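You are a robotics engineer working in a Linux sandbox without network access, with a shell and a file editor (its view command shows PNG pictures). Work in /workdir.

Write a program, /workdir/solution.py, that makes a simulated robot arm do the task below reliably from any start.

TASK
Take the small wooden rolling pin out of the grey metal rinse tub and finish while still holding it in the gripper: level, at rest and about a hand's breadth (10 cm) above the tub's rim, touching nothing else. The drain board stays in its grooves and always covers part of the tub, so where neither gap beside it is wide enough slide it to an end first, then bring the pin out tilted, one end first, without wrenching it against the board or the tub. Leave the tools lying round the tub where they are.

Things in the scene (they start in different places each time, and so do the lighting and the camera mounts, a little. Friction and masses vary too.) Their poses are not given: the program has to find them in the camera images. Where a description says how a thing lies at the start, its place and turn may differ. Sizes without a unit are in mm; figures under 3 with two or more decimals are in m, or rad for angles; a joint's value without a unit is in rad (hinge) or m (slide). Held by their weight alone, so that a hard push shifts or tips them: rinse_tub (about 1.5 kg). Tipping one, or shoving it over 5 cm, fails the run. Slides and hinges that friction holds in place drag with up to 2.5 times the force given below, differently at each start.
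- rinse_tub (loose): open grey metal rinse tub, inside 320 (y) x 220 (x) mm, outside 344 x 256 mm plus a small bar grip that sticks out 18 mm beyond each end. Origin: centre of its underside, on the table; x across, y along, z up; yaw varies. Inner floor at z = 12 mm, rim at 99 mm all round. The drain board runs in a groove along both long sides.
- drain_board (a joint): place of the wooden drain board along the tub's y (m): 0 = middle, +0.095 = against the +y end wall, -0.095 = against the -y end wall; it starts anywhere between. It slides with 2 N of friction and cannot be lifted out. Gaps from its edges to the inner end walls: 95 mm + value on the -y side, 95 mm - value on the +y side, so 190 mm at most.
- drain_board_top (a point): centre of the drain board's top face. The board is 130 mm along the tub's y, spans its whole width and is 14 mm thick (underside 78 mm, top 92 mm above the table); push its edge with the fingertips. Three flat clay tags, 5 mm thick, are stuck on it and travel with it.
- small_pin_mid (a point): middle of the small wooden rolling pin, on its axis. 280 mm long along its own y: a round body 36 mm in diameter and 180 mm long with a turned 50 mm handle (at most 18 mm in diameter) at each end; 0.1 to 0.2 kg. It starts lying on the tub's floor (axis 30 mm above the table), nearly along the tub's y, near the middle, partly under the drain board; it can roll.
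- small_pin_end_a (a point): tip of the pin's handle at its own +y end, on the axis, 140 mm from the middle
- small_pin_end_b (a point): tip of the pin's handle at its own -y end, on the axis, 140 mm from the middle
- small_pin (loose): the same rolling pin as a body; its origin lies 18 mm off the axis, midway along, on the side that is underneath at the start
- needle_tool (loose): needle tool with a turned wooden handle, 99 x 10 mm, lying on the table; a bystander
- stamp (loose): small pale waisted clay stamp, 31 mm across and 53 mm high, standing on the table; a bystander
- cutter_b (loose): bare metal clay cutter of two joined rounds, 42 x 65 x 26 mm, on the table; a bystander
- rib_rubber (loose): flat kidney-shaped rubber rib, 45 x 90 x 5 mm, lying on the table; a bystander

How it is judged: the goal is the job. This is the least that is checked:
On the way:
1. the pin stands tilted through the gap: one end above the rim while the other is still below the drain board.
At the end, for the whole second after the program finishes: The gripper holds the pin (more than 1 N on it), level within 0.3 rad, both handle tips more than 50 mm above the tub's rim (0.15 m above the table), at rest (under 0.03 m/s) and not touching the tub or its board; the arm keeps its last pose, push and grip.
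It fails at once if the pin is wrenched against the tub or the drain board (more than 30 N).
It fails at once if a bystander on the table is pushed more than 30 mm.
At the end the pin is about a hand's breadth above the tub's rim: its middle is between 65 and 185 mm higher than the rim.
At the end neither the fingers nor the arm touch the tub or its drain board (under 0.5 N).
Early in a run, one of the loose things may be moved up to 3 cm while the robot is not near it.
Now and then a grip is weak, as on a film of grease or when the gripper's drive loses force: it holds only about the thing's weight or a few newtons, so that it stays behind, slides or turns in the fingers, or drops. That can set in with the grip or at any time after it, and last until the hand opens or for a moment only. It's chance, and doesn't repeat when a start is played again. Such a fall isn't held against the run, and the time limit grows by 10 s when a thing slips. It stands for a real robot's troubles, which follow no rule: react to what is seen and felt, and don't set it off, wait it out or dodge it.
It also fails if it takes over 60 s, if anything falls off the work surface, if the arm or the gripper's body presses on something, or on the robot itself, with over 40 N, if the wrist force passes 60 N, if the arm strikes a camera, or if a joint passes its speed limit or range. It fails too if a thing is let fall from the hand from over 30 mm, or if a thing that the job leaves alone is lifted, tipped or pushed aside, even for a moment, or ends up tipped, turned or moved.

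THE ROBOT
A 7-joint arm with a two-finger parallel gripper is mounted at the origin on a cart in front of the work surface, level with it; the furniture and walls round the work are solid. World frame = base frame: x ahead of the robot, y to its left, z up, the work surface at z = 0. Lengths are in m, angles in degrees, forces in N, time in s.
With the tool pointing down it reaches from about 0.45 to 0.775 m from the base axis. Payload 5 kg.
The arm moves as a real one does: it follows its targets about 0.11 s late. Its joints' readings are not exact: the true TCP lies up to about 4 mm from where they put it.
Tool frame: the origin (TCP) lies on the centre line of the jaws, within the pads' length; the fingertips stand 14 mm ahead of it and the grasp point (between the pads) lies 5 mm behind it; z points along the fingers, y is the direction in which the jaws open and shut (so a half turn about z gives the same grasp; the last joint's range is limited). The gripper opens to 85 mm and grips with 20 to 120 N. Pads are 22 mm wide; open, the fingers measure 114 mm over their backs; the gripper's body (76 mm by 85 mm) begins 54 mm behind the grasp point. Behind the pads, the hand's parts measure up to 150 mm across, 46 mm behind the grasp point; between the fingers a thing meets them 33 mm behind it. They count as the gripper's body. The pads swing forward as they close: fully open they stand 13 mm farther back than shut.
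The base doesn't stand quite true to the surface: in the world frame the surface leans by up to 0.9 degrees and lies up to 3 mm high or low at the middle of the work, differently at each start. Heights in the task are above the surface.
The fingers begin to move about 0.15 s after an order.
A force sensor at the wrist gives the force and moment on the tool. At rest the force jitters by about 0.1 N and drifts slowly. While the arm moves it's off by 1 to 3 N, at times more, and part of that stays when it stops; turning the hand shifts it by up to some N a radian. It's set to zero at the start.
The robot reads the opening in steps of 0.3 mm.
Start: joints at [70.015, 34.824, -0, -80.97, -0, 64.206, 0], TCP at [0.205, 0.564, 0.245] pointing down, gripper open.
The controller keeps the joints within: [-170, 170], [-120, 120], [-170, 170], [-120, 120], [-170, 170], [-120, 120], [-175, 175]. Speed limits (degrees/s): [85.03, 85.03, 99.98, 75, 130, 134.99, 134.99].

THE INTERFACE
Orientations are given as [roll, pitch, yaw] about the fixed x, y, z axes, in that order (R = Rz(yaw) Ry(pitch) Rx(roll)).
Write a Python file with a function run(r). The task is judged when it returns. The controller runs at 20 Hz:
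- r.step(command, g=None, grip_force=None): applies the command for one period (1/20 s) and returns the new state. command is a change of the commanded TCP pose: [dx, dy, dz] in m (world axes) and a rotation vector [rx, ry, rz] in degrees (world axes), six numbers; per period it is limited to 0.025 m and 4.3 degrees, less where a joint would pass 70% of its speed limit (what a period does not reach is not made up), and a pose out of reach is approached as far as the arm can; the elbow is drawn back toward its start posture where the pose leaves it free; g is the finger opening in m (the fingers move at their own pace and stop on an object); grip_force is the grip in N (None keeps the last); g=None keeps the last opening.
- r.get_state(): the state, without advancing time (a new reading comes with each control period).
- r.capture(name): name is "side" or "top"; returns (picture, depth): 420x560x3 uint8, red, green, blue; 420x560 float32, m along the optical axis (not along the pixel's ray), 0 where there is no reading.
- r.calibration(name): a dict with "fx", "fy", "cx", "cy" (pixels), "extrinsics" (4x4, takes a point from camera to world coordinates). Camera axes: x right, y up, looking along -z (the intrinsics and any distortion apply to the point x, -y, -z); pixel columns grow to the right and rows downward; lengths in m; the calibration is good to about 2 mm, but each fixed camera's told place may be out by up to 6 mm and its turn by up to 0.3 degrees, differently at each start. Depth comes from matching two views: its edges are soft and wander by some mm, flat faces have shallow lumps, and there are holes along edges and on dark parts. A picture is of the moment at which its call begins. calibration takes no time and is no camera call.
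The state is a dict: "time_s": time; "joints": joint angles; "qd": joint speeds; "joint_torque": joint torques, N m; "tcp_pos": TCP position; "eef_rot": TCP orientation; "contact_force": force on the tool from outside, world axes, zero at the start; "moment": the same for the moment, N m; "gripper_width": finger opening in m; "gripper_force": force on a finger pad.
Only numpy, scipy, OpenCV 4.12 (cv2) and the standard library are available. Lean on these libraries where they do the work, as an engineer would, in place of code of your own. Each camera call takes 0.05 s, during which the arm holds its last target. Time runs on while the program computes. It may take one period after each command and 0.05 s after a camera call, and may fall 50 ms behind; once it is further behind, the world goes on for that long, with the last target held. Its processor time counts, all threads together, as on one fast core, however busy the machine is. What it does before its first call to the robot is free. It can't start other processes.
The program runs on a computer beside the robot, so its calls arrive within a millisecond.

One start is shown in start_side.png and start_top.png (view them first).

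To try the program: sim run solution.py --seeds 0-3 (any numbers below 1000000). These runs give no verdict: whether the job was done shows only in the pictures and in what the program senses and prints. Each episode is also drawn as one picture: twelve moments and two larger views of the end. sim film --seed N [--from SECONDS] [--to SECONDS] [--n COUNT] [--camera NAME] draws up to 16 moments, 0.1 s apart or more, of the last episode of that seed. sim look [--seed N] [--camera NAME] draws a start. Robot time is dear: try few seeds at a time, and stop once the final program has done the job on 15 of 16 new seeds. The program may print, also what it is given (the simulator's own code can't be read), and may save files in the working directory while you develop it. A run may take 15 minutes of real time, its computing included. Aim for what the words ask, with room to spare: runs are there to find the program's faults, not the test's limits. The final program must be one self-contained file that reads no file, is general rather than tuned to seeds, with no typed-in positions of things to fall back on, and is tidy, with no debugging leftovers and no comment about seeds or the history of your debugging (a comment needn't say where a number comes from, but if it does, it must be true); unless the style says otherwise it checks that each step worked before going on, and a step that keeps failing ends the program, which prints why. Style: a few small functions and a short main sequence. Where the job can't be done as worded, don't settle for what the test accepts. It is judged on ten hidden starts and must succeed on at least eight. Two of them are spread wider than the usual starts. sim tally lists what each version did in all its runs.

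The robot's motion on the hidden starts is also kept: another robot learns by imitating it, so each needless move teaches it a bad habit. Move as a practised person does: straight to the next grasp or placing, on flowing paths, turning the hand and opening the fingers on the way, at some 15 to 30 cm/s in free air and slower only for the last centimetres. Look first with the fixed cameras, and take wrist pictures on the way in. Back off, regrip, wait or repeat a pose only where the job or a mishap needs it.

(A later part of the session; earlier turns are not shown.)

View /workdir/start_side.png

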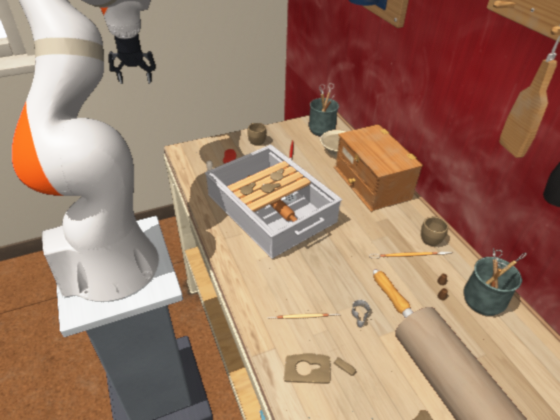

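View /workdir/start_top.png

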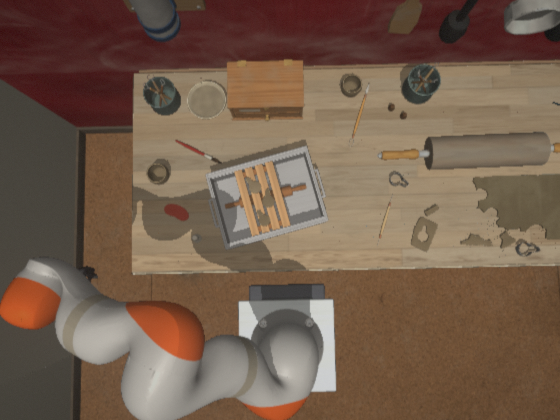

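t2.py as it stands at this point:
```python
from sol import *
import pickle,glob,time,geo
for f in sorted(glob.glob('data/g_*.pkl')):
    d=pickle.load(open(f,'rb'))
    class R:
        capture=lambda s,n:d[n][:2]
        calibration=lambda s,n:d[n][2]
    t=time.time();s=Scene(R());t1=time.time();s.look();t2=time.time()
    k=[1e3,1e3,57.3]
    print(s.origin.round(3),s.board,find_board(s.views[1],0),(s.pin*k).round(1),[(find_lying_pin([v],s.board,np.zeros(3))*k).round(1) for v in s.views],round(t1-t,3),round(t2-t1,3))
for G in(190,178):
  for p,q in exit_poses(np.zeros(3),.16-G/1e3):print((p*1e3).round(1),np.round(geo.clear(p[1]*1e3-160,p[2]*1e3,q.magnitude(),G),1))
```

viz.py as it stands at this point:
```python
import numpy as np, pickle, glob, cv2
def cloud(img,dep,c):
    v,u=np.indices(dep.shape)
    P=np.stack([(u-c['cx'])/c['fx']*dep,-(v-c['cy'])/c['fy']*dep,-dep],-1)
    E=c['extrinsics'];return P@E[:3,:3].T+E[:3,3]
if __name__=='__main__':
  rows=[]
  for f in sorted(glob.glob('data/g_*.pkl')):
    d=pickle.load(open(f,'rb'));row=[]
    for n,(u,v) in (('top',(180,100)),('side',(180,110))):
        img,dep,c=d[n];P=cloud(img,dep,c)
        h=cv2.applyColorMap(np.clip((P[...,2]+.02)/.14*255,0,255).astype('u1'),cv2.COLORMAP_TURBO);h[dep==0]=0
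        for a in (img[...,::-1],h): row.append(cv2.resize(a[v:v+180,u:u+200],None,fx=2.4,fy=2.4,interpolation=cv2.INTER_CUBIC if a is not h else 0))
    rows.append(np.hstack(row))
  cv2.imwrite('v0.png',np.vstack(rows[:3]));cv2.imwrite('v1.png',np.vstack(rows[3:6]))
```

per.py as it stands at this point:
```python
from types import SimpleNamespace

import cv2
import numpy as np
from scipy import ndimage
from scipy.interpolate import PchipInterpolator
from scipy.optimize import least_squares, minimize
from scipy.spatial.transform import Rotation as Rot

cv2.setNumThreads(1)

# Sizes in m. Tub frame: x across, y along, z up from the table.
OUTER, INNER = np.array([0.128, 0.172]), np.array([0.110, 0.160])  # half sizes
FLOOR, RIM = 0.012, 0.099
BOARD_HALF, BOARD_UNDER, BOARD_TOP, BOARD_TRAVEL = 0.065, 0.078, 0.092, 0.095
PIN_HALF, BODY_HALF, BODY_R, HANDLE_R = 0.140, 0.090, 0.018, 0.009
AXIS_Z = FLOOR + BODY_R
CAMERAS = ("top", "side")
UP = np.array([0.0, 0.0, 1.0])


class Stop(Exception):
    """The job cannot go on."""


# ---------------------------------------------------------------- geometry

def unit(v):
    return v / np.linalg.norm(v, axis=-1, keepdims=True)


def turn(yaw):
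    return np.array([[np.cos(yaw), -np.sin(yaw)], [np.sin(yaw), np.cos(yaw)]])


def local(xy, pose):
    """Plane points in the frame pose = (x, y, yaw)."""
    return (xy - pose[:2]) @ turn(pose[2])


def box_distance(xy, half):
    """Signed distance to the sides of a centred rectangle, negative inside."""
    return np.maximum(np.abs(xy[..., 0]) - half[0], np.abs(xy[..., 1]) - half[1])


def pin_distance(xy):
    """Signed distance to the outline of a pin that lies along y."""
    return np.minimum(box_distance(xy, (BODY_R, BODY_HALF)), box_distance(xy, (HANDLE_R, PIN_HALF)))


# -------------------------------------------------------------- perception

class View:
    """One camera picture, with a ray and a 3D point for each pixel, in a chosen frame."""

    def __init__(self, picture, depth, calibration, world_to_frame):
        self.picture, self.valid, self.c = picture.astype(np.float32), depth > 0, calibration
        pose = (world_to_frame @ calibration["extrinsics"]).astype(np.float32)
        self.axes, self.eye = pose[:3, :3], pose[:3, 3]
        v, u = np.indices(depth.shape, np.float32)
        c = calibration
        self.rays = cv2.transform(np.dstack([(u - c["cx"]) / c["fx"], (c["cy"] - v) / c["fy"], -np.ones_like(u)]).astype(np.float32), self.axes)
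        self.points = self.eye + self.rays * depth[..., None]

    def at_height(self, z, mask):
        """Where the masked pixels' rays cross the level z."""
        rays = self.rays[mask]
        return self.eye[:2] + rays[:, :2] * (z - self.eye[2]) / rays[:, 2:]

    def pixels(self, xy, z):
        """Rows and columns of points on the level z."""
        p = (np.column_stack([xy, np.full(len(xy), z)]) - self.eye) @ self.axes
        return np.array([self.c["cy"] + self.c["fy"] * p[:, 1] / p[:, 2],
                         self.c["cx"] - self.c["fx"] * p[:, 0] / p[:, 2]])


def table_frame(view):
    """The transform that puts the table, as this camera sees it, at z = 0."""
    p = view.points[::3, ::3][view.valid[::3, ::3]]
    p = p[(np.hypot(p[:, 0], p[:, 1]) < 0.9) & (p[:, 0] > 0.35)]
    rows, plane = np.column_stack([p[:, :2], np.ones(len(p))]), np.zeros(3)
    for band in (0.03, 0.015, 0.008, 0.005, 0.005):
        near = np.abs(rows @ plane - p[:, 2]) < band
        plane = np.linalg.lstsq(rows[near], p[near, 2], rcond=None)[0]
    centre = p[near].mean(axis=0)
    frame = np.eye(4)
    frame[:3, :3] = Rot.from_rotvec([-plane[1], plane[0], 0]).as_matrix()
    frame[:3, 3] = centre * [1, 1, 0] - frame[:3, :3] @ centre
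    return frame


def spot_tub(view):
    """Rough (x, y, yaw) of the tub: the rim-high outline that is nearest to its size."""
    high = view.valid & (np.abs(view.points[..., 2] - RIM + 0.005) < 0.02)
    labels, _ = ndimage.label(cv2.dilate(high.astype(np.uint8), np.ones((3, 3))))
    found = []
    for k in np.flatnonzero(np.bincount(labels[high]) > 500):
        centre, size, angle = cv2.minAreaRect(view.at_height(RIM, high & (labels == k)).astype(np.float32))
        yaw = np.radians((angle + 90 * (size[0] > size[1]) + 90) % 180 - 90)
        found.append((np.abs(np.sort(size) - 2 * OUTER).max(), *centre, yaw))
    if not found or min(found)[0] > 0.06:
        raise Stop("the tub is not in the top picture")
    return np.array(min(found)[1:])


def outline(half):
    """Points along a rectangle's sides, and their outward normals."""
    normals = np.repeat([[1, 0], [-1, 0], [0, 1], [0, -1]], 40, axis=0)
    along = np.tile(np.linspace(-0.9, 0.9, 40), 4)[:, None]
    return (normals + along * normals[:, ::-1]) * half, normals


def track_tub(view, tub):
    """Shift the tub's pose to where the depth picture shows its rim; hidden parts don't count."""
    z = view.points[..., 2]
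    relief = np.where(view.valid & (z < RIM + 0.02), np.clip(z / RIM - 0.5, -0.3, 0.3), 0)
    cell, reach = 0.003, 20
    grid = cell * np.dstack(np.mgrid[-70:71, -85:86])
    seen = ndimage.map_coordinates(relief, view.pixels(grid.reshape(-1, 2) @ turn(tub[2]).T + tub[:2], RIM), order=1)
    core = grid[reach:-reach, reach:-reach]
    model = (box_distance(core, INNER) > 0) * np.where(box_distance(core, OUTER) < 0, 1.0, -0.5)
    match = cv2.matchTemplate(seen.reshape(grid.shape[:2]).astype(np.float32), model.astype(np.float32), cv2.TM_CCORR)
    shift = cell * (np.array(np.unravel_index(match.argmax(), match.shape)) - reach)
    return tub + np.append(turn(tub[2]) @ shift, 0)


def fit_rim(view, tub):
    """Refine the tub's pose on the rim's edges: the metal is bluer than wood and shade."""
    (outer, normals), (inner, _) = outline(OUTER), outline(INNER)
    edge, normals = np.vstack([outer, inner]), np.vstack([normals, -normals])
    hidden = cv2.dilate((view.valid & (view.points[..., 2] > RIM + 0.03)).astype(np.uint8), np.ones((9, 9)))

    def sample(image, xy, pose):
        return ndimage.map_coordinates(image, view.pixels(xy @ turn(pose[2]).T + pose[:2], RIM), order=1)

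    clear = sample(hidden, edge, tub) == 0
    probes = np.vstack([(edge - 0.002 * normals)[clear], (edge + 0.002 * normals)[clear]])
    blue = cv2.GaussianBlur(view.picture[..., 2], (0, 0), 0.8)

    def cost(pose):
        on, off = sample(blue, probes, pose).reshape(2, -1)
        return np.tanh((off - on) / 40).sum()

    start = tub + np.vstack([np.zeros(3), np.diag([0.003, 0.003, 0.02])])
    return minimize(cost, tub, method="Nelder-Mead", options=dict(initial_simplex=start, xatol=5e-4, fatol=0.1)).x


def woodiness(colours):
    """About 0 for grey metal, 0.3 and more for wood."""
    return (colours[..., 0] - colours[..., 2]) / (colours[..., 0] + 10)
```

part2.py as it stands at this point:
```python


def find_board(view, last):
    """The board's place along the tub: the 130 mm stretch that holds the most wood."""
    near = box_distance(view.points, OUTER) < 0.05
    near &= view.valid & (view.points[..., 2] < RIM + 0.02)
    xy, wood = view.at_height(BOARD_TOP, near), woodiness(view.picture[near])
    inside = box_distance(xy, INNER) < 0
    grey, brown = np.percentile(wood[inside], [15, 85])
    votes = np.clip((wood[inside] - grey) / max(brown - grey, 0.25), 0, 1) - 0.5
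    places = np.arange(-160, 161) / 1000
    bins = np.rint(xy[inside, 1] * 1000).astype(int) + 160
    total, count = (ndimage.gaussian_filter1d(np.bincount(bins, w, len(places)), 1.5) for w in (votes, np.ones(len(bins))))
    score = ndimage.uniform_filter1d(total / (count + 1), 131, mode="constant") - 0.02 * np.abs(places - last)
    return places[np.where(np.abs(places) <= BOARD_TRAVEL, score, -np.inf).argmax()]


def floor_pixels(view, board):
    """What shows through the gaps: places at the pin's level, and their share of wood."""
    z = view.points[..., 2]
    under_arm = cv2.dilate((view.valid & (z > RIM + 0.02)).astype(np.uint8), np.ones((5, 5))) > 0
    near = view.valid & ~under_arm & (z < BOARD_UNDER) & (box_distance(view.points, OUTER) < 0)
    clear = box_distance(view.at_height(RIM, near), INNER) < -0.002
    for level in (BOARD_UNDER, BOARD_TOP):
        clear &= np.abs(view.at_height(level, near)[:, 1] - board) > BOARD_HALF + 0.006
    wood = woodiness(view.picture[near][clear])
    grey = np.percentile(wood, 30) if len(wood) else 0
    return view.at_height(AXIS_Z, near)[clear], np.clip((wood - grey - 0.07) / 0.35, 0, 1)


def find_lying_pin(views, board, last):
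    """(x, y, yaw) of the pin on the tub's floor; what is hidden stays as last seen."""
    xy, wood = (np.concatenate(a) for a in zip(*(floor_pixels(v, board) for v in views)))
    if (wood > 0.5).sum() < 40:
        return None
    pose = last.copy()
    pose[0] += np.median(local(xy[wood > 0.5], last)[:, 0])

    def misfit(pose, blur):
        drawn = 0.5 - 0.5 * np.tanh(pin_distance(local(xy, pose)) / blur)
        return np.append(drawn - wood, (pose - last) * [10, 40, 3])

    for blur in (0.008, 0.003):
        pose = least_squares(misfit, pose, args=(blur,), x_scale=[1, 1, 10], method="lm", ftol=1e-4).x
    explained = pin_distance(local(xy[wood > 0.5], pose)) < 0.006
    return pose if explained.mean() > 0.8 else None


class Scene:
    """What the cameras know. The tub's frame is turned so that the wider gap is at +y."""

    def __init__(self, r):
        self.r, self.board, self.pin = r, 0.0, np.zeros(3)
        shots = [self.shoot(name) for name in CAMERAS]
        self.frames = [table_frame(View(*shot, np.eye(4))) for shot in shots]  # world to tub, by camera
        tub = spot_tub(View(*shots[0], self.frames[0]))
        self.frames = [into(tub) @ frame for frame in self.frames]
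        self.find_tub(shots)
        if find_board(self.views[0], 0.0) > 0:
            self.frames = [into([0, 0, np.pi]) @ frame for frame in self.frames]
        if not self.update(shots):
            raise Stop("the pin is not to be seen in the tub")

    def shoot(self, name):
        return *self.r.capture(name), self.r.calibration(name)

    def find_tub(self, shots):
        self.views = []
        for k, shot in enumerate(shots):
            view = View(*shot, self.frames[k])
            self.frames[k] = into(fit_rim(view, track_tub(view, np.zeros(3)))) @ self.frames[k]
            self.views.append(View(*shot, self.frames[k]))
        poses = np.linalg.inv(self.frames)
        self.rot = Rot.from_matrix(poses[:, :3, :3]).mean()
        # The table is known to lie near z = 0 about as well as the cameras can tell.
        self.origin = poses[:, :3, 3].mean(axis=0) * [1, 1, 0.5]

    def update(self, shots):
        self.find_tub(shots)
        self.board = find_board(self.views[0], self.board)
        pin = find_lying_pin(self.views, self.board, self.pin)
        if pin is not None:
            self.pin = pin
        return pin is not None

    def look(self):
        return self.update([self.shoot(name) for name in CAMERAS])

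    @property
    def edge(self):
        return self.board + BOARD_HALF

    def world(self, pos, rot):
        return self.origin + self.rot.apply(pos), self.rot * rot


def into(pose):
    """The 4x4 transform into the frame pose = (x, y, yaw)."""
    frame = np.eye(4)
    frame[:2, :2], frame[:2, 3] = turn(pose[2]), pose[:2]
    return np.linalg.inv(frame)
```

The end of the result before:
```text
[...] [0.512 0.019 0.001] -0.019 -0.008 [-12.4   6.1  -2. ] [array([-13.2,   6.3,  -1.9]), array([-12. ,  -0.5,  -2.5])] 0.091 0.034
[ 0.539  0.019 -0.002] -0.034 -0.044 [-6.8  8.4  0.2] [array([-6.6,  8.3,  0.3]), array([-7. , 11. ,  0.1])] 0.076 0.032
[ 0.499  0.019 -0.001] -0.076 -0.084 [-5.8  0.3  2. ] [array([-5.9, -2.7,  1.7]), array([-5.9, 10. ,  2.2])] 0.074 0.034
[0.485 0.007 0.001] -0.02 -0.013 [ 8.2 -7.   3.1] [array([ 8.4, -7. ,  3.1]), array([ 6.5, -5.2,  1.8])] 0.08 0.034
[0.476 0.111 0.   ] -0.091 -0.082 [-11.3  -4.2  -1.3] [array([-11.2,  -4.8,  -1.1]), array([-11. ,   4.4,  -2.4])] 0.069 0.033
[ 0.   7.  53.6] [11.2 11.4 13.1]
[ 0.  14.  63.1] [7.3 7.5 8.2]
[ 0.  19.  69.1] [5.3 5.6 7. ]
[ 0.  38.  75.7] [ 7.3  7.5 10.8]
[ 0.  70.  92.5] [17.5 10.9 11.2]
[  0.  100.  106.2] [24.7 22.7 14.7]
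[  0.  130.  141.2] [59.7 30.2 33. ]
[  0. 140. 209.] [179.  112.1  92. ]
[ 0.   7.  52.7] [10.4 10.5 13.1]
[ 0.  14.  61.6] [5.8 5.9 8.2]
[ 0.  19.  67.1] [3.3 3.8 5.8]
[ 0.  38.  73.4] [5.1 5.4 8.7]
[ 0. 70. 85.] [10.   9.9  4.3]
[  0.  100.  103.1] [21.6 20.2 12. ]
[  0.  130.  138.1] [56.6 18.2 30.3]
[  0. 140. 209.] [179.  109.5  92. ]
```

```bash
cd /workdir; python3 - <<'E'
s=open('per.py').read()
a=s.index('def pin_distance');b=s.index('# -------------------------------------------------------------- perception')
s=s[:a]+'''def miss_distance(xy, slopes, pin):
    """How far rays (their place at the axis' level, their slope) pass outside a lying pin."""
    (x, y), (a, b) = local(xy, pin).T, (slopes @ turn(pin[2])).T
    across, along = np.abs(x) / np.sqrt(1 + a * a), np.abs(y - x * a * b / (1 + a * a))
    misses = []
    for radius, half in ((BODY_R, BODY_HALF), (HANDLE_R, PIN_HALF)):
        chord = np.sqrt(np.maximum(radius ** 2 - across ** 2, 0) / (1 + a * a))
        misses.append(np.maximum(across - radius, along - np.abs(b) * chord - half))
    return np.minimum(*misses)


'''+s[b:]
open('per.py','w').write(s)
s=open('part2.py').read()
s=s.replace("    return view.at_height(AXIS_Z, near)[clear], np","    rays = view.rays[near][clear]\n    return view.at_height(AXIS_Z, near)[clear], rays[:, :2] / rays[:, 2:], np")
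s=s.replace("xy, wood = (np.conc","xy, slopes, wood = (np.conc").replace("pin_distance(local(xy, pose))","miss_distance(xy, slopes, pose)").replace("pin_distance(local(xy[wood > 0.5], pose))","miss_distance(xy, slopes, pose)[wood > 0.5]")
open('part2.py','w').write(s)
E
cat per.py part2.py part3.py > sol.py; cat sol.py log.py > dev.py; python3 t2.py | head -6; time sim run dev.py --seeds 0-3; ls pics
```

```text
[0.479 0.141 0.002] -0.084 -0.085 [-24.7   1.3  15.6] [array([-24.7,   1.2,  15.7]), array([-24.1,   1.1,  14.8])] 0.113 0.053
[0.512 0.019 0.001] -0.019 -0.008 [-12.4   6.8  -2. ] [array([-13.2,   6.5,  -1.9]), array([-11.9,   0. ,  -2.5])] 0.115 0.047
[ 0.539  0.019 -0.002] -0.034 -0.044 [-6.9  8.2  0.2] [array([-6.6,  7.9,  0.3]), array([-7.5,  9.1,  0.1])] 0.099 0.043
[ 0.499  0.019 -0.001] -0.076 -0.084 [-5.8 -2.7  2. ] [array([-5.9, -3.9,  1.7]), array([-5.8, -2. ,  2.3])] 0.097 0.045
[0.485 0.007 0.001] -0.02 -0.013 [ 8.3 -7.5  3.1] [array([ 8.5, -7. ,  3.1]), array([  7. , -16.6,   2.1])] 0.095 0.047
[0.476 0.111 0.   ] -0.091 -0.082 [-11.4  -5.6  -1.2] [array([-11.1,  -5. ,  -1. ]), array([-11.7, -11.1,  -1.2])] 0.1 0.045
seed 0: ran (10.72 s, 0.23 s of it while the program computed)
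  peaks (forces smoothed over 0.04 s; joint_speed as a share of its limit): {'wrist_N': 37.76, 'joint_speed': 0.69}
  printed:
    start True 0.23 [476.5 110.4   0.5] [  -0.56   -0.19 -172.43] -0.092 [-11.4  -5.2  -1.3]
    0.3 True 1.12 [476.4 110.4   0.5] [  -0.56   -0.19 -172.37] -0.091 [-9.  -6.2 -0.9]
    0.18 True 1.73 [4.761e+02 1.100e+02 4.000e-01] [  -0.56   -0.19 -172.33] -0.093 [-8.6 -7.6 -0.7]
    0.08 True 3.02 [476.5 110.7   0.5] [  -0.56   -0.19 -172.49] -0.091 [-10.1  -9.8  -1.1]
    close True 4.22 [476.5 110.7   0.5] [  -0.56   -0.19 -172.49] -0.091 [-10.1  -9.8  -1.1]
    lift True 5.03 [476.5 110.7   0.5] [  -0.56   -0.19 -172.49] -0.091 [-10.1  -9.8  -1.1]
    END t 8.325 w 0.0 gf 0.0 F [-1.1  0.   0.8] tcp [ 0.505 -0.041  0.209] q4 -108
    log 48845
seed 1: stopped at 6.49 s: the arm or the gripper's body pressed on something with over 40 N (gripper body on rinse_tub_c18) (6.49 s, 0.23 s of it while the program computed)
  peaks (forces smoothed over 0.04 s; joint_speed as a share of its limit): {'wrist_N': 36.92, 'joint_speed': 0.43}
  printed:
    start True 0.23 [538.8  18.7  -1.8] [-0.1   0.83 -5.96] -0.035 [-6.8  8.2  0.2]
    0.3 True 1.43 [538.8  18.7  -1.8] [-0.1   0.83 -5.96] -0.034 [-4.5  8.   0.2]
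    0.18 True 2.08 [538.8  18.9  -1.8] [-0.1   0.83 -5.98] -0.035 [-5.8  8.   0.3]
    0.08 True 2.88 [538.9  19.1  -1.8] [-0.1   0.83 -6.03] -0.035 [-5.4  9.8  0.3]
    push True 3.62 [538.9  19.1  -1.8] [-0.1   0.83 -6.03] -0.035 [-5.4  9.8  0.3]
    pushed False 5.03 [538.8  15.7  -1.8] [-0.1   0.83 -5.73] 0.053 [-5.4  9.8  0.3]
seed 2: stopped at 3.89 s: the force at the wrist passed 60 N (3.89 s, 0.23 s of it while the program computed)
  peaks (forces smoothed over 0.04 s; joint_speed as a share of its limit): {'wrist_N': 67.96, 'joint_speed': 0.7}
  printed:
    start True 0.23 [512.3  18.6   1.5] [-7.7000e-01 -3.0000e-02  1.5325e+02] -0.019 [-12.4   6.7  -2. ]
    0.3 True 1.57 [511.6  18.6   1.5] [-7.7000e-01 -2.0000e-02  1.5338e+02] -0.019 [-10.6   6.5  -2.1]
    0.18 True 2.27 [511.9  18.5   1.5] [-7.7000e-01 -3.0000e-02  1.5308e+02] -0.019 [-10.3   8.3  -2. ]
    0.08 True 3.27 [512.1  18.1   1.5] [-7.7000e-01 -3.0000e-02  1.5324e+02] -0.019 [-10.5   8.3  -2.3]
seed 3: stopped at 6.08 s: the arm or the gripper's body pressed on something with over 40 N (gripper body on rinse_tub_c18) (6.08 s, 0.17 s of it while the program computed)
  peaks (forces smoothed over 0.04 s; joint_speed as a share of its limit): {'wrist_N': 36.53, 'joint_speed': 0.41}
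  printed:
    start True 0.23 [499.1  19.1  -1.3] [  0.14  -0.67 -11.25] -0.076 [-5.6 -2.7  2.1]
    0.3 True 1.43 [498.9  18.9  -1.3] [  0.14  -0.67 -11.2 ] -0.076 [-3.1 -2.2  2.4]
    0.18 True 2.08 [499.2  19.7  -1.3] [  0.15  -0.67 -11.32] -0.076 [-4.8 -3.6  1.7]
    0.08 True 2.88 [499.5  19.2  -1.3] [  0.15  -0.67 -11.47] -0.076 [-3.8 -4.5  3.2]
    push True 3.58 [499.5  19.2  -1.3] [  0.15  -0.67 -11.47] -0.076 [-3.8 -4.5  3.2]
    pushed False 4.62 [497.8  12.4  -1.3] [  0.14  -0.68 -10.97] 0.055 [-3.8 -4.5  3.2]
seed 0 drawn, picture: /workdir/pics/film_10_0.png
seed 1 drawn, picture: /workdir/pics/film_10_1.png
seed 2 drawn, picture: /workdir/pics/film_10_2.png
seed 3 drawn, picture: /workdir/pics/film_10_3.png
4 run
film_10_0.png
film_10_1.png
film_10_2.png
film_10_3.png

real	0m52.199s
user	0m0.022s
sys	0m0.005s
```

View /workdir/pics/film_10_0.png

```bash
cd /workdir; ls data; cat > tr.py <<'E'
import pickle,sys,numpy as np
np.set_printoptions(suppress=True,linewidth=200)
L=pickle.load(open(f'data/r_{sys.argv[1]}.pkl','rb'))
a,b,n=map(float,sys.argv[2:5])
for s in [s for s in L['s'] if a<=s['time_s']<=b][::int(n)]:
    print(round(s['time_s'],2),(s['tcp_pos']*1e3).round(1),s['eef_rot'].round(1),'F',s['contact_force'].round(1),'M',s['moment'].round(2),round(s['gripper_width']*1e3,1),round(s['gripper_force'],1))
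E
python3 tr.py 48845 2.5 8 2
```

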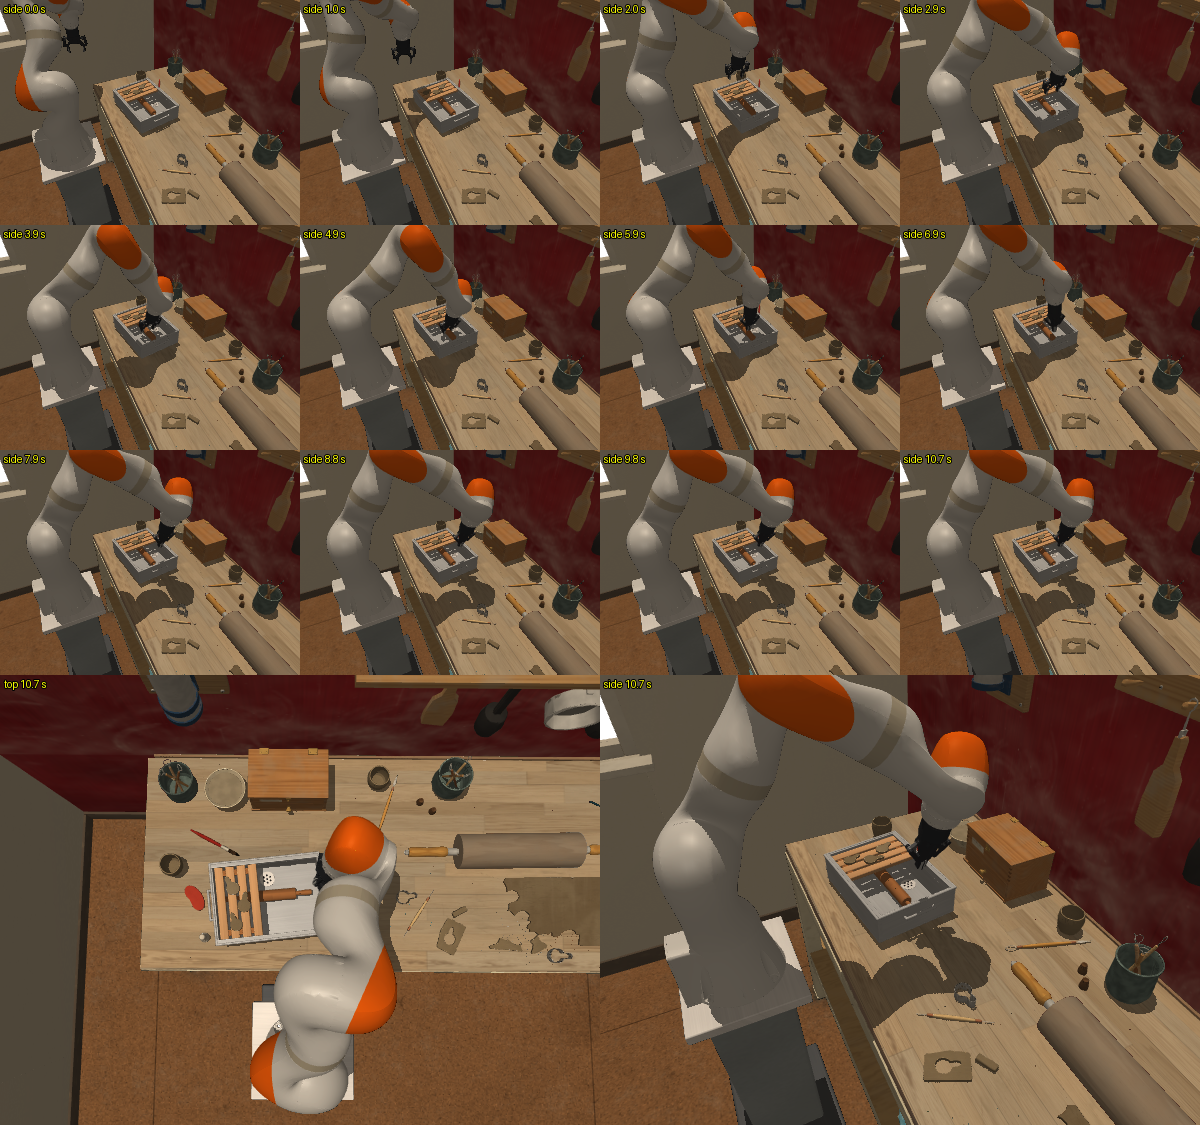

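```text
g_61767383.pkl
g_62543318.pkl
g_62677946.pkl
g_63525315.pkl
g_64763080.pkl
g_64879407.pkl
r_48845.pkl
2.52 [492.1  88.8 187. ] [-173.7  -16.5   93.1] F [-1.6 -0.8  0.8] M [-0.32 -0.1   0.01] 66.0 0.0
2.62 [497.1  81.  179.7] [-173.6  -16.8   93.6] F [-0.6 -0.8  0.9] M [-0.33 -0.11  0.01] 66.0 0.0
2.73 [500.8  75.2 172. ] [-173.6  -17.1   93.9] F [-0.4  0.   0. ] M [-0.33 -0.11  0.01] 66.0 0.0
2.83 [503.4  71.2 163.9] [-173.5  -17.3   94.2] F [-1.  -0.2  0.8] M [-0.34 -0.12  0.01] 66.0 0.0
2.92 [504.6  69.2 156.3] [-173.5  -17.4   94.3] F [-0.2 -0.5  0.3] M [-0.34 -0.12  0.01] 66.0 0.0
3.02 [504.9  68.8 149.9] [-173.5  -17.4   94.3] F [-1. -1.  2.] M [-0.32 -0.12  0.01] 66.0 0.0
3.23 [504.5  70.1 141.1] [-173.5  -17.4   94.3] F [-0.8 -1.3  3. ] M [-0.32 -0.11  0.01] 66.0 0.0
3.33 [503.2  72.9 130.8] [-173.5  -17.4   94.4] F [-0.3 -1.2  1.3] M [-0.33 -0.1   0.02] 66.0 0.0
3.42 [501.1  77.3 116.7] [-173.5  -17.4   94.3] F [-1.5 -0.3  1.9] M [-0.32 -0.1   0.01] 66.0 0.0
3.52 [498.6  82.5 100.5] [-173.5  -17.4   94.4] F [-0.5 -0.2  0.4] M [-0.32 -0.1   0.02] 66.0 0.0
3.62 [495.9  88.2  83.4] [-173.5  -17.4   94.3] F [-1.7 -0.4 -0.3] M [-0.32 -0.1   0.01] 66.0 0.0
3.73 [493.3  93.6  67. ] [-173.5  -17.4   94.3] F [-2.1  0.2 -0.1] M [-0.31 -0.11  0.01] 66.0 0.0
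3.83 [491.4  97.5  54.8] [-173.5  -17.4   94.3] F [-0.7  0.2 -0.4] M [-0.32 -0.1   0.01] 66.0 0.0
3.92 [490.4  99.5  48.1] [-173.5  -17.4   94.3] F [-1.4  0.1  0.3] M [-0.31 -0.1   0.01] 66.0 0.0
4.03 [489.8 101.1  43.1] [-173.5  -17.4   94.3] F [-1.4  0.4  0.9] M [-0.32 -0.1   0.01] 66.0 0.0
4.12 [489.1 102.5  38.4] [-173.5  -17.4   94.3] F [-1.1 -0.6  0.7] M [-0.31 -0.1   0.01] 66.0 0.0
4.22 [488.5 103.8  34.1] [-173.5  -17.4   94.3] F [-1.1 -0.3  0.6] M [-0.31 -0.1   0.01] 66.0 0.0
4.33 [488.1 104.5  31.8] [-173.5  -17.4   94.4] F [-1.3  0.1  0.3] M [-0.31 -0.1   0.02] 66.0 0.0
4.42 [488.  104.6  31.4] [-173.5  -17.4   94.3] F [-1.2 -0.   0.6] M [-0.32 -0.11  0.02] 60.3 0.0
4.53 [489.7 104.5  31.8] [-173.7  -17.4   94.4] F [ 9.8 -2.3 23.2] M [ 0.43 -2.88 -0.77] 45.6 11.3
4.62 [490.5 104.5  32.4] [-173.8  -17.4   94.4] F [13.4 -5.  35.1] M [ 0.69 -2.97 -0.88] 34.4 64.7
4.72 [490.5 104.4  32.4] [-173.8  -17.4   94.4] F [13.8 -4.4 34.1] M [ 0.69 -2.94 -0.87] 34.4 64.9
4.83 [489.5 104.8  32.3] [-173.7  -17.4   94.4] F [ 1.  -1.4 38.6] M [ 1.61 -0.24 -0.12] 34.4 74.6
4.92 [489.  104.9  32.2] [-173.6  -17.4   94.4] F [-0.  -0.7 32.9] M [ 1.44 -0.12 -0.06] 35.6 17.5
5.03 [488.8 104.9  32.2] [-173.6  -17.4   94.4] F [-1.8 -1.2 33.6] M [1.36 0.25 0.06] 36.2 16.5
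5.12 [488.7 104.9  32.4] [-173.6  -17.4   94.4] F [-1.7  0.6 24. ] M [1.22 0.08 0.01] 36.2 12.0
5.22 [488.3 103.3  34.5] [-173.5  -16.7   94.3] F [-0.5 -0.9 -0.7] M [-0.32 -0.16  0.  ] 35.9 1.8
5.33 [488.5 100.6  40.3] [-173.6  -15.    94.3] F [-1.  -0.1 -0.4] M [-0.27 -0.16 -0.  ] 35.9 2.8
5.42 [488.9  97.6  46.9] [-173.6  -13.    94.4] F [-1.3  0.2  0.2] M [-0.23 -0.13  0.02] 35.6 2.9
5.53 [489.2  94.7  52.9] [-173.7  -10.8   94.4] F [-1.3 -0.1  2.5] M [-0.14 -0.05  0.01] 33.9 3.7
5.62 [489.6  92.2  57.7] [-173.8   -8.7   94.4] F [-2.   0.3  5.2] M [-0.02  0.06  0.01] 29.3 4.2
5.72 [489.9  90.1  61.2] [-173.9   -6.6   94.4] F [ 1.2 -0.3  6.6] M [ 0.07 -0.46 -0.05] 24.1 4.8
5.83 [490.2  88.1  64.5] [-173.9   -4.5   94.4] F [-0.2  0.   7. ] M [ 0.03 -0.1  -0.01] 15.5 4.0
5.92 [490.3  86.4  67.2] [-174.    -2.9   94.4] F [-0.9  0.   0.8] M [-0.05 -0.07  0.  ] 1.4 0.0
6.03 [490.3  84.8  69.5] [-174.    -1.5   94.4] F [-1.1  0.4  0.5] M [-0.02 -0.08 -0.  ] 0.0 0.0
6.12 [490.6  83.2  71.9] [-174.1   -0.3   94.4] F [-1.3  0.6  0.1] M [ 0.02 -0.08 -0.  ] 0.0 0.0
6.22 [490.9  80.5  74.2] [-174.1    0.7   94.4] F [-1.6  0.3  0.1] M [ 0.06 -0.07  0.  ] 0.0 0.0
6.33 [491.5  74.8  76.5] [-174.1    1.5   94.4] F [-1.8  0.1  0.7] M [ 0.06 -0.07 -0.  ] 0.0 0.0
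6.42 [492.4  67.4  78.9] [-174.1    2.2   94.4] F [-1.8 -0.1 -0.8] M [ 0.04 -0.07  0.  ] 0.0 0.0
6.53 [493.1  59.4  82. ] [-174.2    2.9   94.4] F [-1.8 -0.4 -0.6] M [ 0.08 -0.07 -0.  ] 0.0 0.0
6.62 [494.2  50.1  86.9] [-174.2    3.8   94.4] F [-1.5  0.1 -0.2] M [ 0.08 -0.08 -0.  ] 0.0 0.0
6.72 [495.3  40.5  92.3] [-174.2    4.7   94.4] F [-0.7 -0.1  0.3] M [ 0.1  -0.07 -0.  ] 0.0 0.0
6.83 [496.4  30.3  97.6] [-174.2    5.7   94.4] F [-0.5 -0.1 -0. ] M [ 0.13 -0.07 -0.  ] 0.0 0.0
6.92 [497.8  18.2 102.9] [-174.3    7.1   94.4] F [-2.   0.4  0.4] M [ 0.15 -0.06 -0.01] 0.0 0.0
7.03 [499.1   6.1 108.8] [-174.3    8.2   94.5] F [-1.2  0.5 -1.3] M [ 0.21 -0.07 -0.01] 0.0 0.0
7.12 [500.5  -7.1 118.8] [-174.3    8.5   94.5] F [-1.7  0.7 -0.8] M [ 0.2  -0.06 -0.01] 0.0 0.0
7.22 [502.2 -20.9 133.9] [-174.3    8.6   94.4] F [-0.8 -1.4  0. ] M [ 0.08 -0.07  0.01] 0.0 0.0
7.33 [503.1 -28.8 148.2] [-174.3    8.4   94.4] F [-0.5  0.5 -0.5] M [ 0.16 -0.06  0.  ] 0.0 0.0
7.42 [503.6 -32.9 162.2] [-174.3    6.8   94.5] F [-2.   1.5  0.1] M [ 0.17 -0.07 -0.01] 0.0 0.0
7.53 [503.9 -36.1 175.7] [-174.1    3.4   94.5] F [-1.1  1.5  0.1] M [ 0.1  -0.07 -0.  ] 0.0 0.0
7.62 [504.1 -38.5 187.8] [-173.9   -1.7   94.4] F [-1.6  0.5  0.2] M [-0.01 -0.08 -0.  ] 0.0 0.0
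7.72 [504.2 -40.2 197.6] [-173.7   -7.6   94.3] F [-1.7 -0.2  0.9] M [-0.16 -0.09  0.01] 0.0 0.0
7.83 [504.4 -41.  204. ] [-173.6  -12.6   94.3] F [-0.7 -0.7  0.8] M [-0.27 -0.1   0.02] 0.0 0.0
7.92 [504.5 -41.3 207.4] [-173.5  -15.9   94.2] F [-1.1 -0.5  1.5] M [-0.34 -0.11  0.02] 0.0 0.0
```

```bash
cd /workdir; python3 - <<'E'
import pickle,numpy as np,cv2
np.set_printoptions(suppress=True,linewidth=200)
L=pickle.load(open('data/r_48845.pkl','rb'))
c=np.array([.205,.5639,.2453])
for i,s in enumerate(L['s'][:150]):
    c=c+s['cmd'][:3]
    if i%3==0:print(round(s['time_s'],2),s['joints'].round(0),s['qd'].round(0),((c-s['tcp_pos'])*1e3).round(1))
from viz import cloud
cols=[]
for t,n,img,dep,c in L['c'][2:10]:
    P=cloud(img,dep,c);u,v=160,100
    h=cv2.applyColorMap(np.clip((P[...,2]+.02)/.25*255,0,255).astype('u1'),cv2.COLORMAP_TURBO);h[dep==0]=0
    cols.append(np.hstack([cv2.resize(a[v:v+180,u:u+200],None,fx=2,fy=2,interpolation=0) for a in(img[...,::-1],h)]))
cv2.imwrite('v0.png',np.vstack([np.hstack(cols[i:i+2]) for i in(0,2,4,6)]))
E
```

View /workdir/v0.png

View /workdir/pics/film_10_2.png

```text
0.28 [ 70.  35.  -0. -81.   0.  64.  -0.] [-1. -1.  0. -1.  0. -1. -1.] [ 1.3 -2.5 -0. ]
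0.42 [ 69.  34.   0. -82.   0.  63.  -1.] [-12. -13.   1. -22.   2. -12. -18.] [  9.5 -16.    0. ]
0.57 [ 66.  31.   0. -88.   1.  61.  -6.] [-33. -28.   2. -45.   7. -24. -48.] [ 18.9 -32.5  -0.3]
0.72 [ 59.  26.   1. -95.   2.  57. -16.] [-52. -32.   1. -51.  15. -26. -78.] [ 23.9 -41.9  -1. ]
0.88 [  51.   22.    1. -102.    5.   53.  -28.] [-57. -22.  -0. -35.  20. -16. -88.] [ 22.3 -39.1  -1.6]
1.02 [  42.   20.    0. -106.    8.   52.  -42.] [-56. -10.  -3. -20.  21.  -6. -88.] [ 20.5 -35.4  -2.1]
1.32 [  32.   19.   -0. -108.   12.   52.  -59.] [ -9.   0.   1.  -1.   4.   1. -17.] [  9.6 -16.2  -1.5]
1.48 [  27.   19.   -1. -108.   14.   52.  -67.] [-44.   7.  -4.   2.  15.   6. -68.] [ 16.5 -27.8  -3.3]
1.62 [  21.   21.   -1. -107.   16.   53.  -77.] [-40.  12.  -2.   9.  11.   9. -61.] [ 14.8 -24.8  -3.9]
1.93 [  13.   23.   -1. -105.   18.   55.  -87.] [ -6.   3.   1.   3.   1.   2. -10.] [  6.7 -10.9  -2.4]
2.08 [  10.   25.   -1. -104.   18.   56.  -92.] [-27.  15.   1.  13.   4.   8. -37.] [ 10.8 -17.9  -5.2]
2.23 [   7.   27.   -1. -102.   19.   57.  -97.] [-23.  16.   2.  13.   2.   7. -30.] [  9.1 -15.   -5.8]
2.38 [   3.   30.   -0. -100.   19.   58. -101.] [-18.  15.   3.  12.   1.   4. -23.] [  7.3 -11.8  -6.4]
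2.52 [   1.   32.    0.  -98.   19.   59. -104.] [-14.  14.   3.   9.  -0.   1. -17.] [ 5.5 -8.8 -7.1]
2.67 [  -1.   34.    1.  -97.   19.   58. -106.] [-10.  12.   3.   6.  -0.  -2. -12.] [ 3.7 -5.9 -7.7]
2.83 [  -2.   36.    1.  -96.   19.   58. -108.] [-6. 10.  3.  2. -1. -6. -7.] [ 1.9 -3.1 -7.7]
2.98 [  -3.   37.    2.  -96.   19.   57. -108.] [-3.  6.  3. -1. -1. -7. -2.] [ 0.6 -0.9 -5.9]
3.23 [  -3.   38.    2.  -97.   19.   55. -108.] [-0.  6.  3. -3.  0. -9. -0.] [-0.8  1.5 -9.3]
3.38 [  -3.   39.    3.  -97.   19.   53. -108.] [  1.  12.   5.  -6.   1. -19.  -1.] [ -1.9   3.8 -14.7]
3.52 [  -3.   41.    3.  -98.   19.   50. -109.] [  2.  16.   5.  -5.   2. -22.  -1.] [ -2.3   4.6 -16.7]
3.67 [  -2.   44.    4.  -99.   19.   47. -109.] [  2.  16.   5.  -4.   2. -21.  -1.] [ -2.    4.2 -15.6]
3.83 [  -2.   46.    5.  -99.   19.   44. -109.] [  0.   9.   4.  -1.  -0. -11.   0.] [-0.5  1.2 -6.9]
3.98 [  -2.   47.    5.  -99.   19.   43. -109.] [-0.  5.  3. -0. -1. -6.  1.] [-0.2  0.5 -4.7]
4.12 [  -2.   48.    6.  -99.   19.   42. -109.] [-0.  5.  3. -0. -1. -6.  1.] [-0.2  0.5 -4.6]
4.28 [  -2.   48.    6.  -99.   19.   41. -108.] [-1.  3.  2. -0. -1. -3.  1.] [ 0.3 -0.5 -1.3]
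4.42 [  -2.   48.    6.  -99.   19.   41. -108.] [-1.  0.  2. -0. -2. -0.  1.] [ 0.6 -0.9 -0.1]
4.58 [  -2.   48.    7.  -99.   19.   41. -108.] [-1. -0.  1.  1. -2. -0.  1.] [-1.7 -0.7 -0.8]
4.72 [  -3.   48.    7.  -99.   18.   41. -108.] [-1.  0.  1. -0. -2. -0.  1.] [-1.9 -0.7 -1.1]
4.88 [  -3.   48.    7.  -99.   18.   41. -108.] [-1.  0.  1. -0. -1. -0.  1.] [-0.5 -1.2 -0.9]
5.03 [  -3.   48.    7.  -99.   18.   41. -108.] [-1.  0.  1.  0. -1. -0.  1.] [-0.2 -1.2 -0.9]
5.17 [  -3.   48.    7.  -99.   18.   41. -107.] [ 5. -4. -4. -1. -5.  1.  8.] [ 0.3 -2.7  3.4]
5.33 [  -1.   47.    6. -100.   16.   42. -105.] [ 17. -12. -13.  -2. -13.   4.  20.] [ 0.9 -3.8  6.7]
5.47 [   2.   45.    4. -100.   14.   42. -102.] [ 20. -10. -15.  -1. -16.   4.  23.] [ 0.8 -3.7  5.5]
5.62 [   5.   44.    1. -100.   12.   43.  -98.] [ 19.  -7. -14.  -0. -15.   3.  22.] [ 0.7 -3.   3.5]
5.78 [   7.   43.   -1. -100.    9.   43.  -95.] [ 19.  -5. -14.  -0. -16.   3.  22.] [ 0.5 -3.   3. ]
5.92 [  10.   43.   -2. -100.    7.   43.  -92.] [ 13.  -3.  -9.   0. -12.   3.  16.] [ 0.6 -2.5  2.2]
6.08 [  12.   42.   -4. -100.    5.   44.  -90.] [ 10.  -2.  -7.   0. -10.   3.  13.] [ 0.7 -2.7  2.2]
6.22 [  13.   42.   -5. -100.    4.   44.  -88.] [ 4. -2. -5.  0. -8.  3.  7.] [ 1.1 -6.2  2.2]
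6.38 [  13.   42.   -5. -100.    3.   44.  -88.] [-2. -2. -4. -0. -7.  2.  1.] [ 1.3 -8.3  2.4]
6.53 [  13.   41.   -6. -100.    2.   45.  -88.] [-1. -4. -5. -0. -8.  4.  1.] [  1.5 -10.    4.6]
6.67 [  12.   40.   -7. -100.    1.   46.  -88.] [-2. -5. -6.  0. -9.  5.  1.] [  1.5 -10.4   5.3]
6.83 [  12.   40.   -8. -100.   -1.   46.  -87.] [  0.  -5.  -8.   0. -12.   5.   2.] [  1.8 -12.6   5.1]
6.97 [  12.   39.   -9. -100.   -3.   47.  -87.] [ -2.  -5.  -7.   1. -11.   5.   0.] [  1.7 -12.6   6.2]
7.12 [  11.   38.   -9. -100.   -4.   48.  -88.] [-14. -13.  -2.   3.  -4.  14. -15.] [  2.2 -15.3  14.7]
7.28 [  9.  36. -10. -99.  -4.  51. -90.] [ -9. -13.   1.   4.  -1.  16. -10.] [ 1.1 -6.5 13.4]
7.42 [  7.  34.  -9. -98.  -3.  53. -93.] [-26. -13.  12.   8.  19.  20. -30.] [ 0.9 -4.5 13.5]
7.58 [  1.  32.  -6. -97.   2.  57. -99.] [-46.  -7.  22.  13.  41.  28. -53.] [ 0.9 -3.2 11.7]
7.72 [  -6.   32.   -3.  -95.    8.   62. -108.] [-45.   4.  21.  15.  43.  31. -50.] [ 0.8 -1.5  7. ]
7.88 [ -11.   33.   -0.  -93.   13.   65. -113.] [-24.   6.  12.   9.  22.  18. -25.] [ 0.6 -0.7  2.5]
8.03 [ -13.   33.    1.  -92.   15.   67. -115.] [-5.  1.  4.  1.  2.  3. -3.] [ 0.5 -0.6  0.3]
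```

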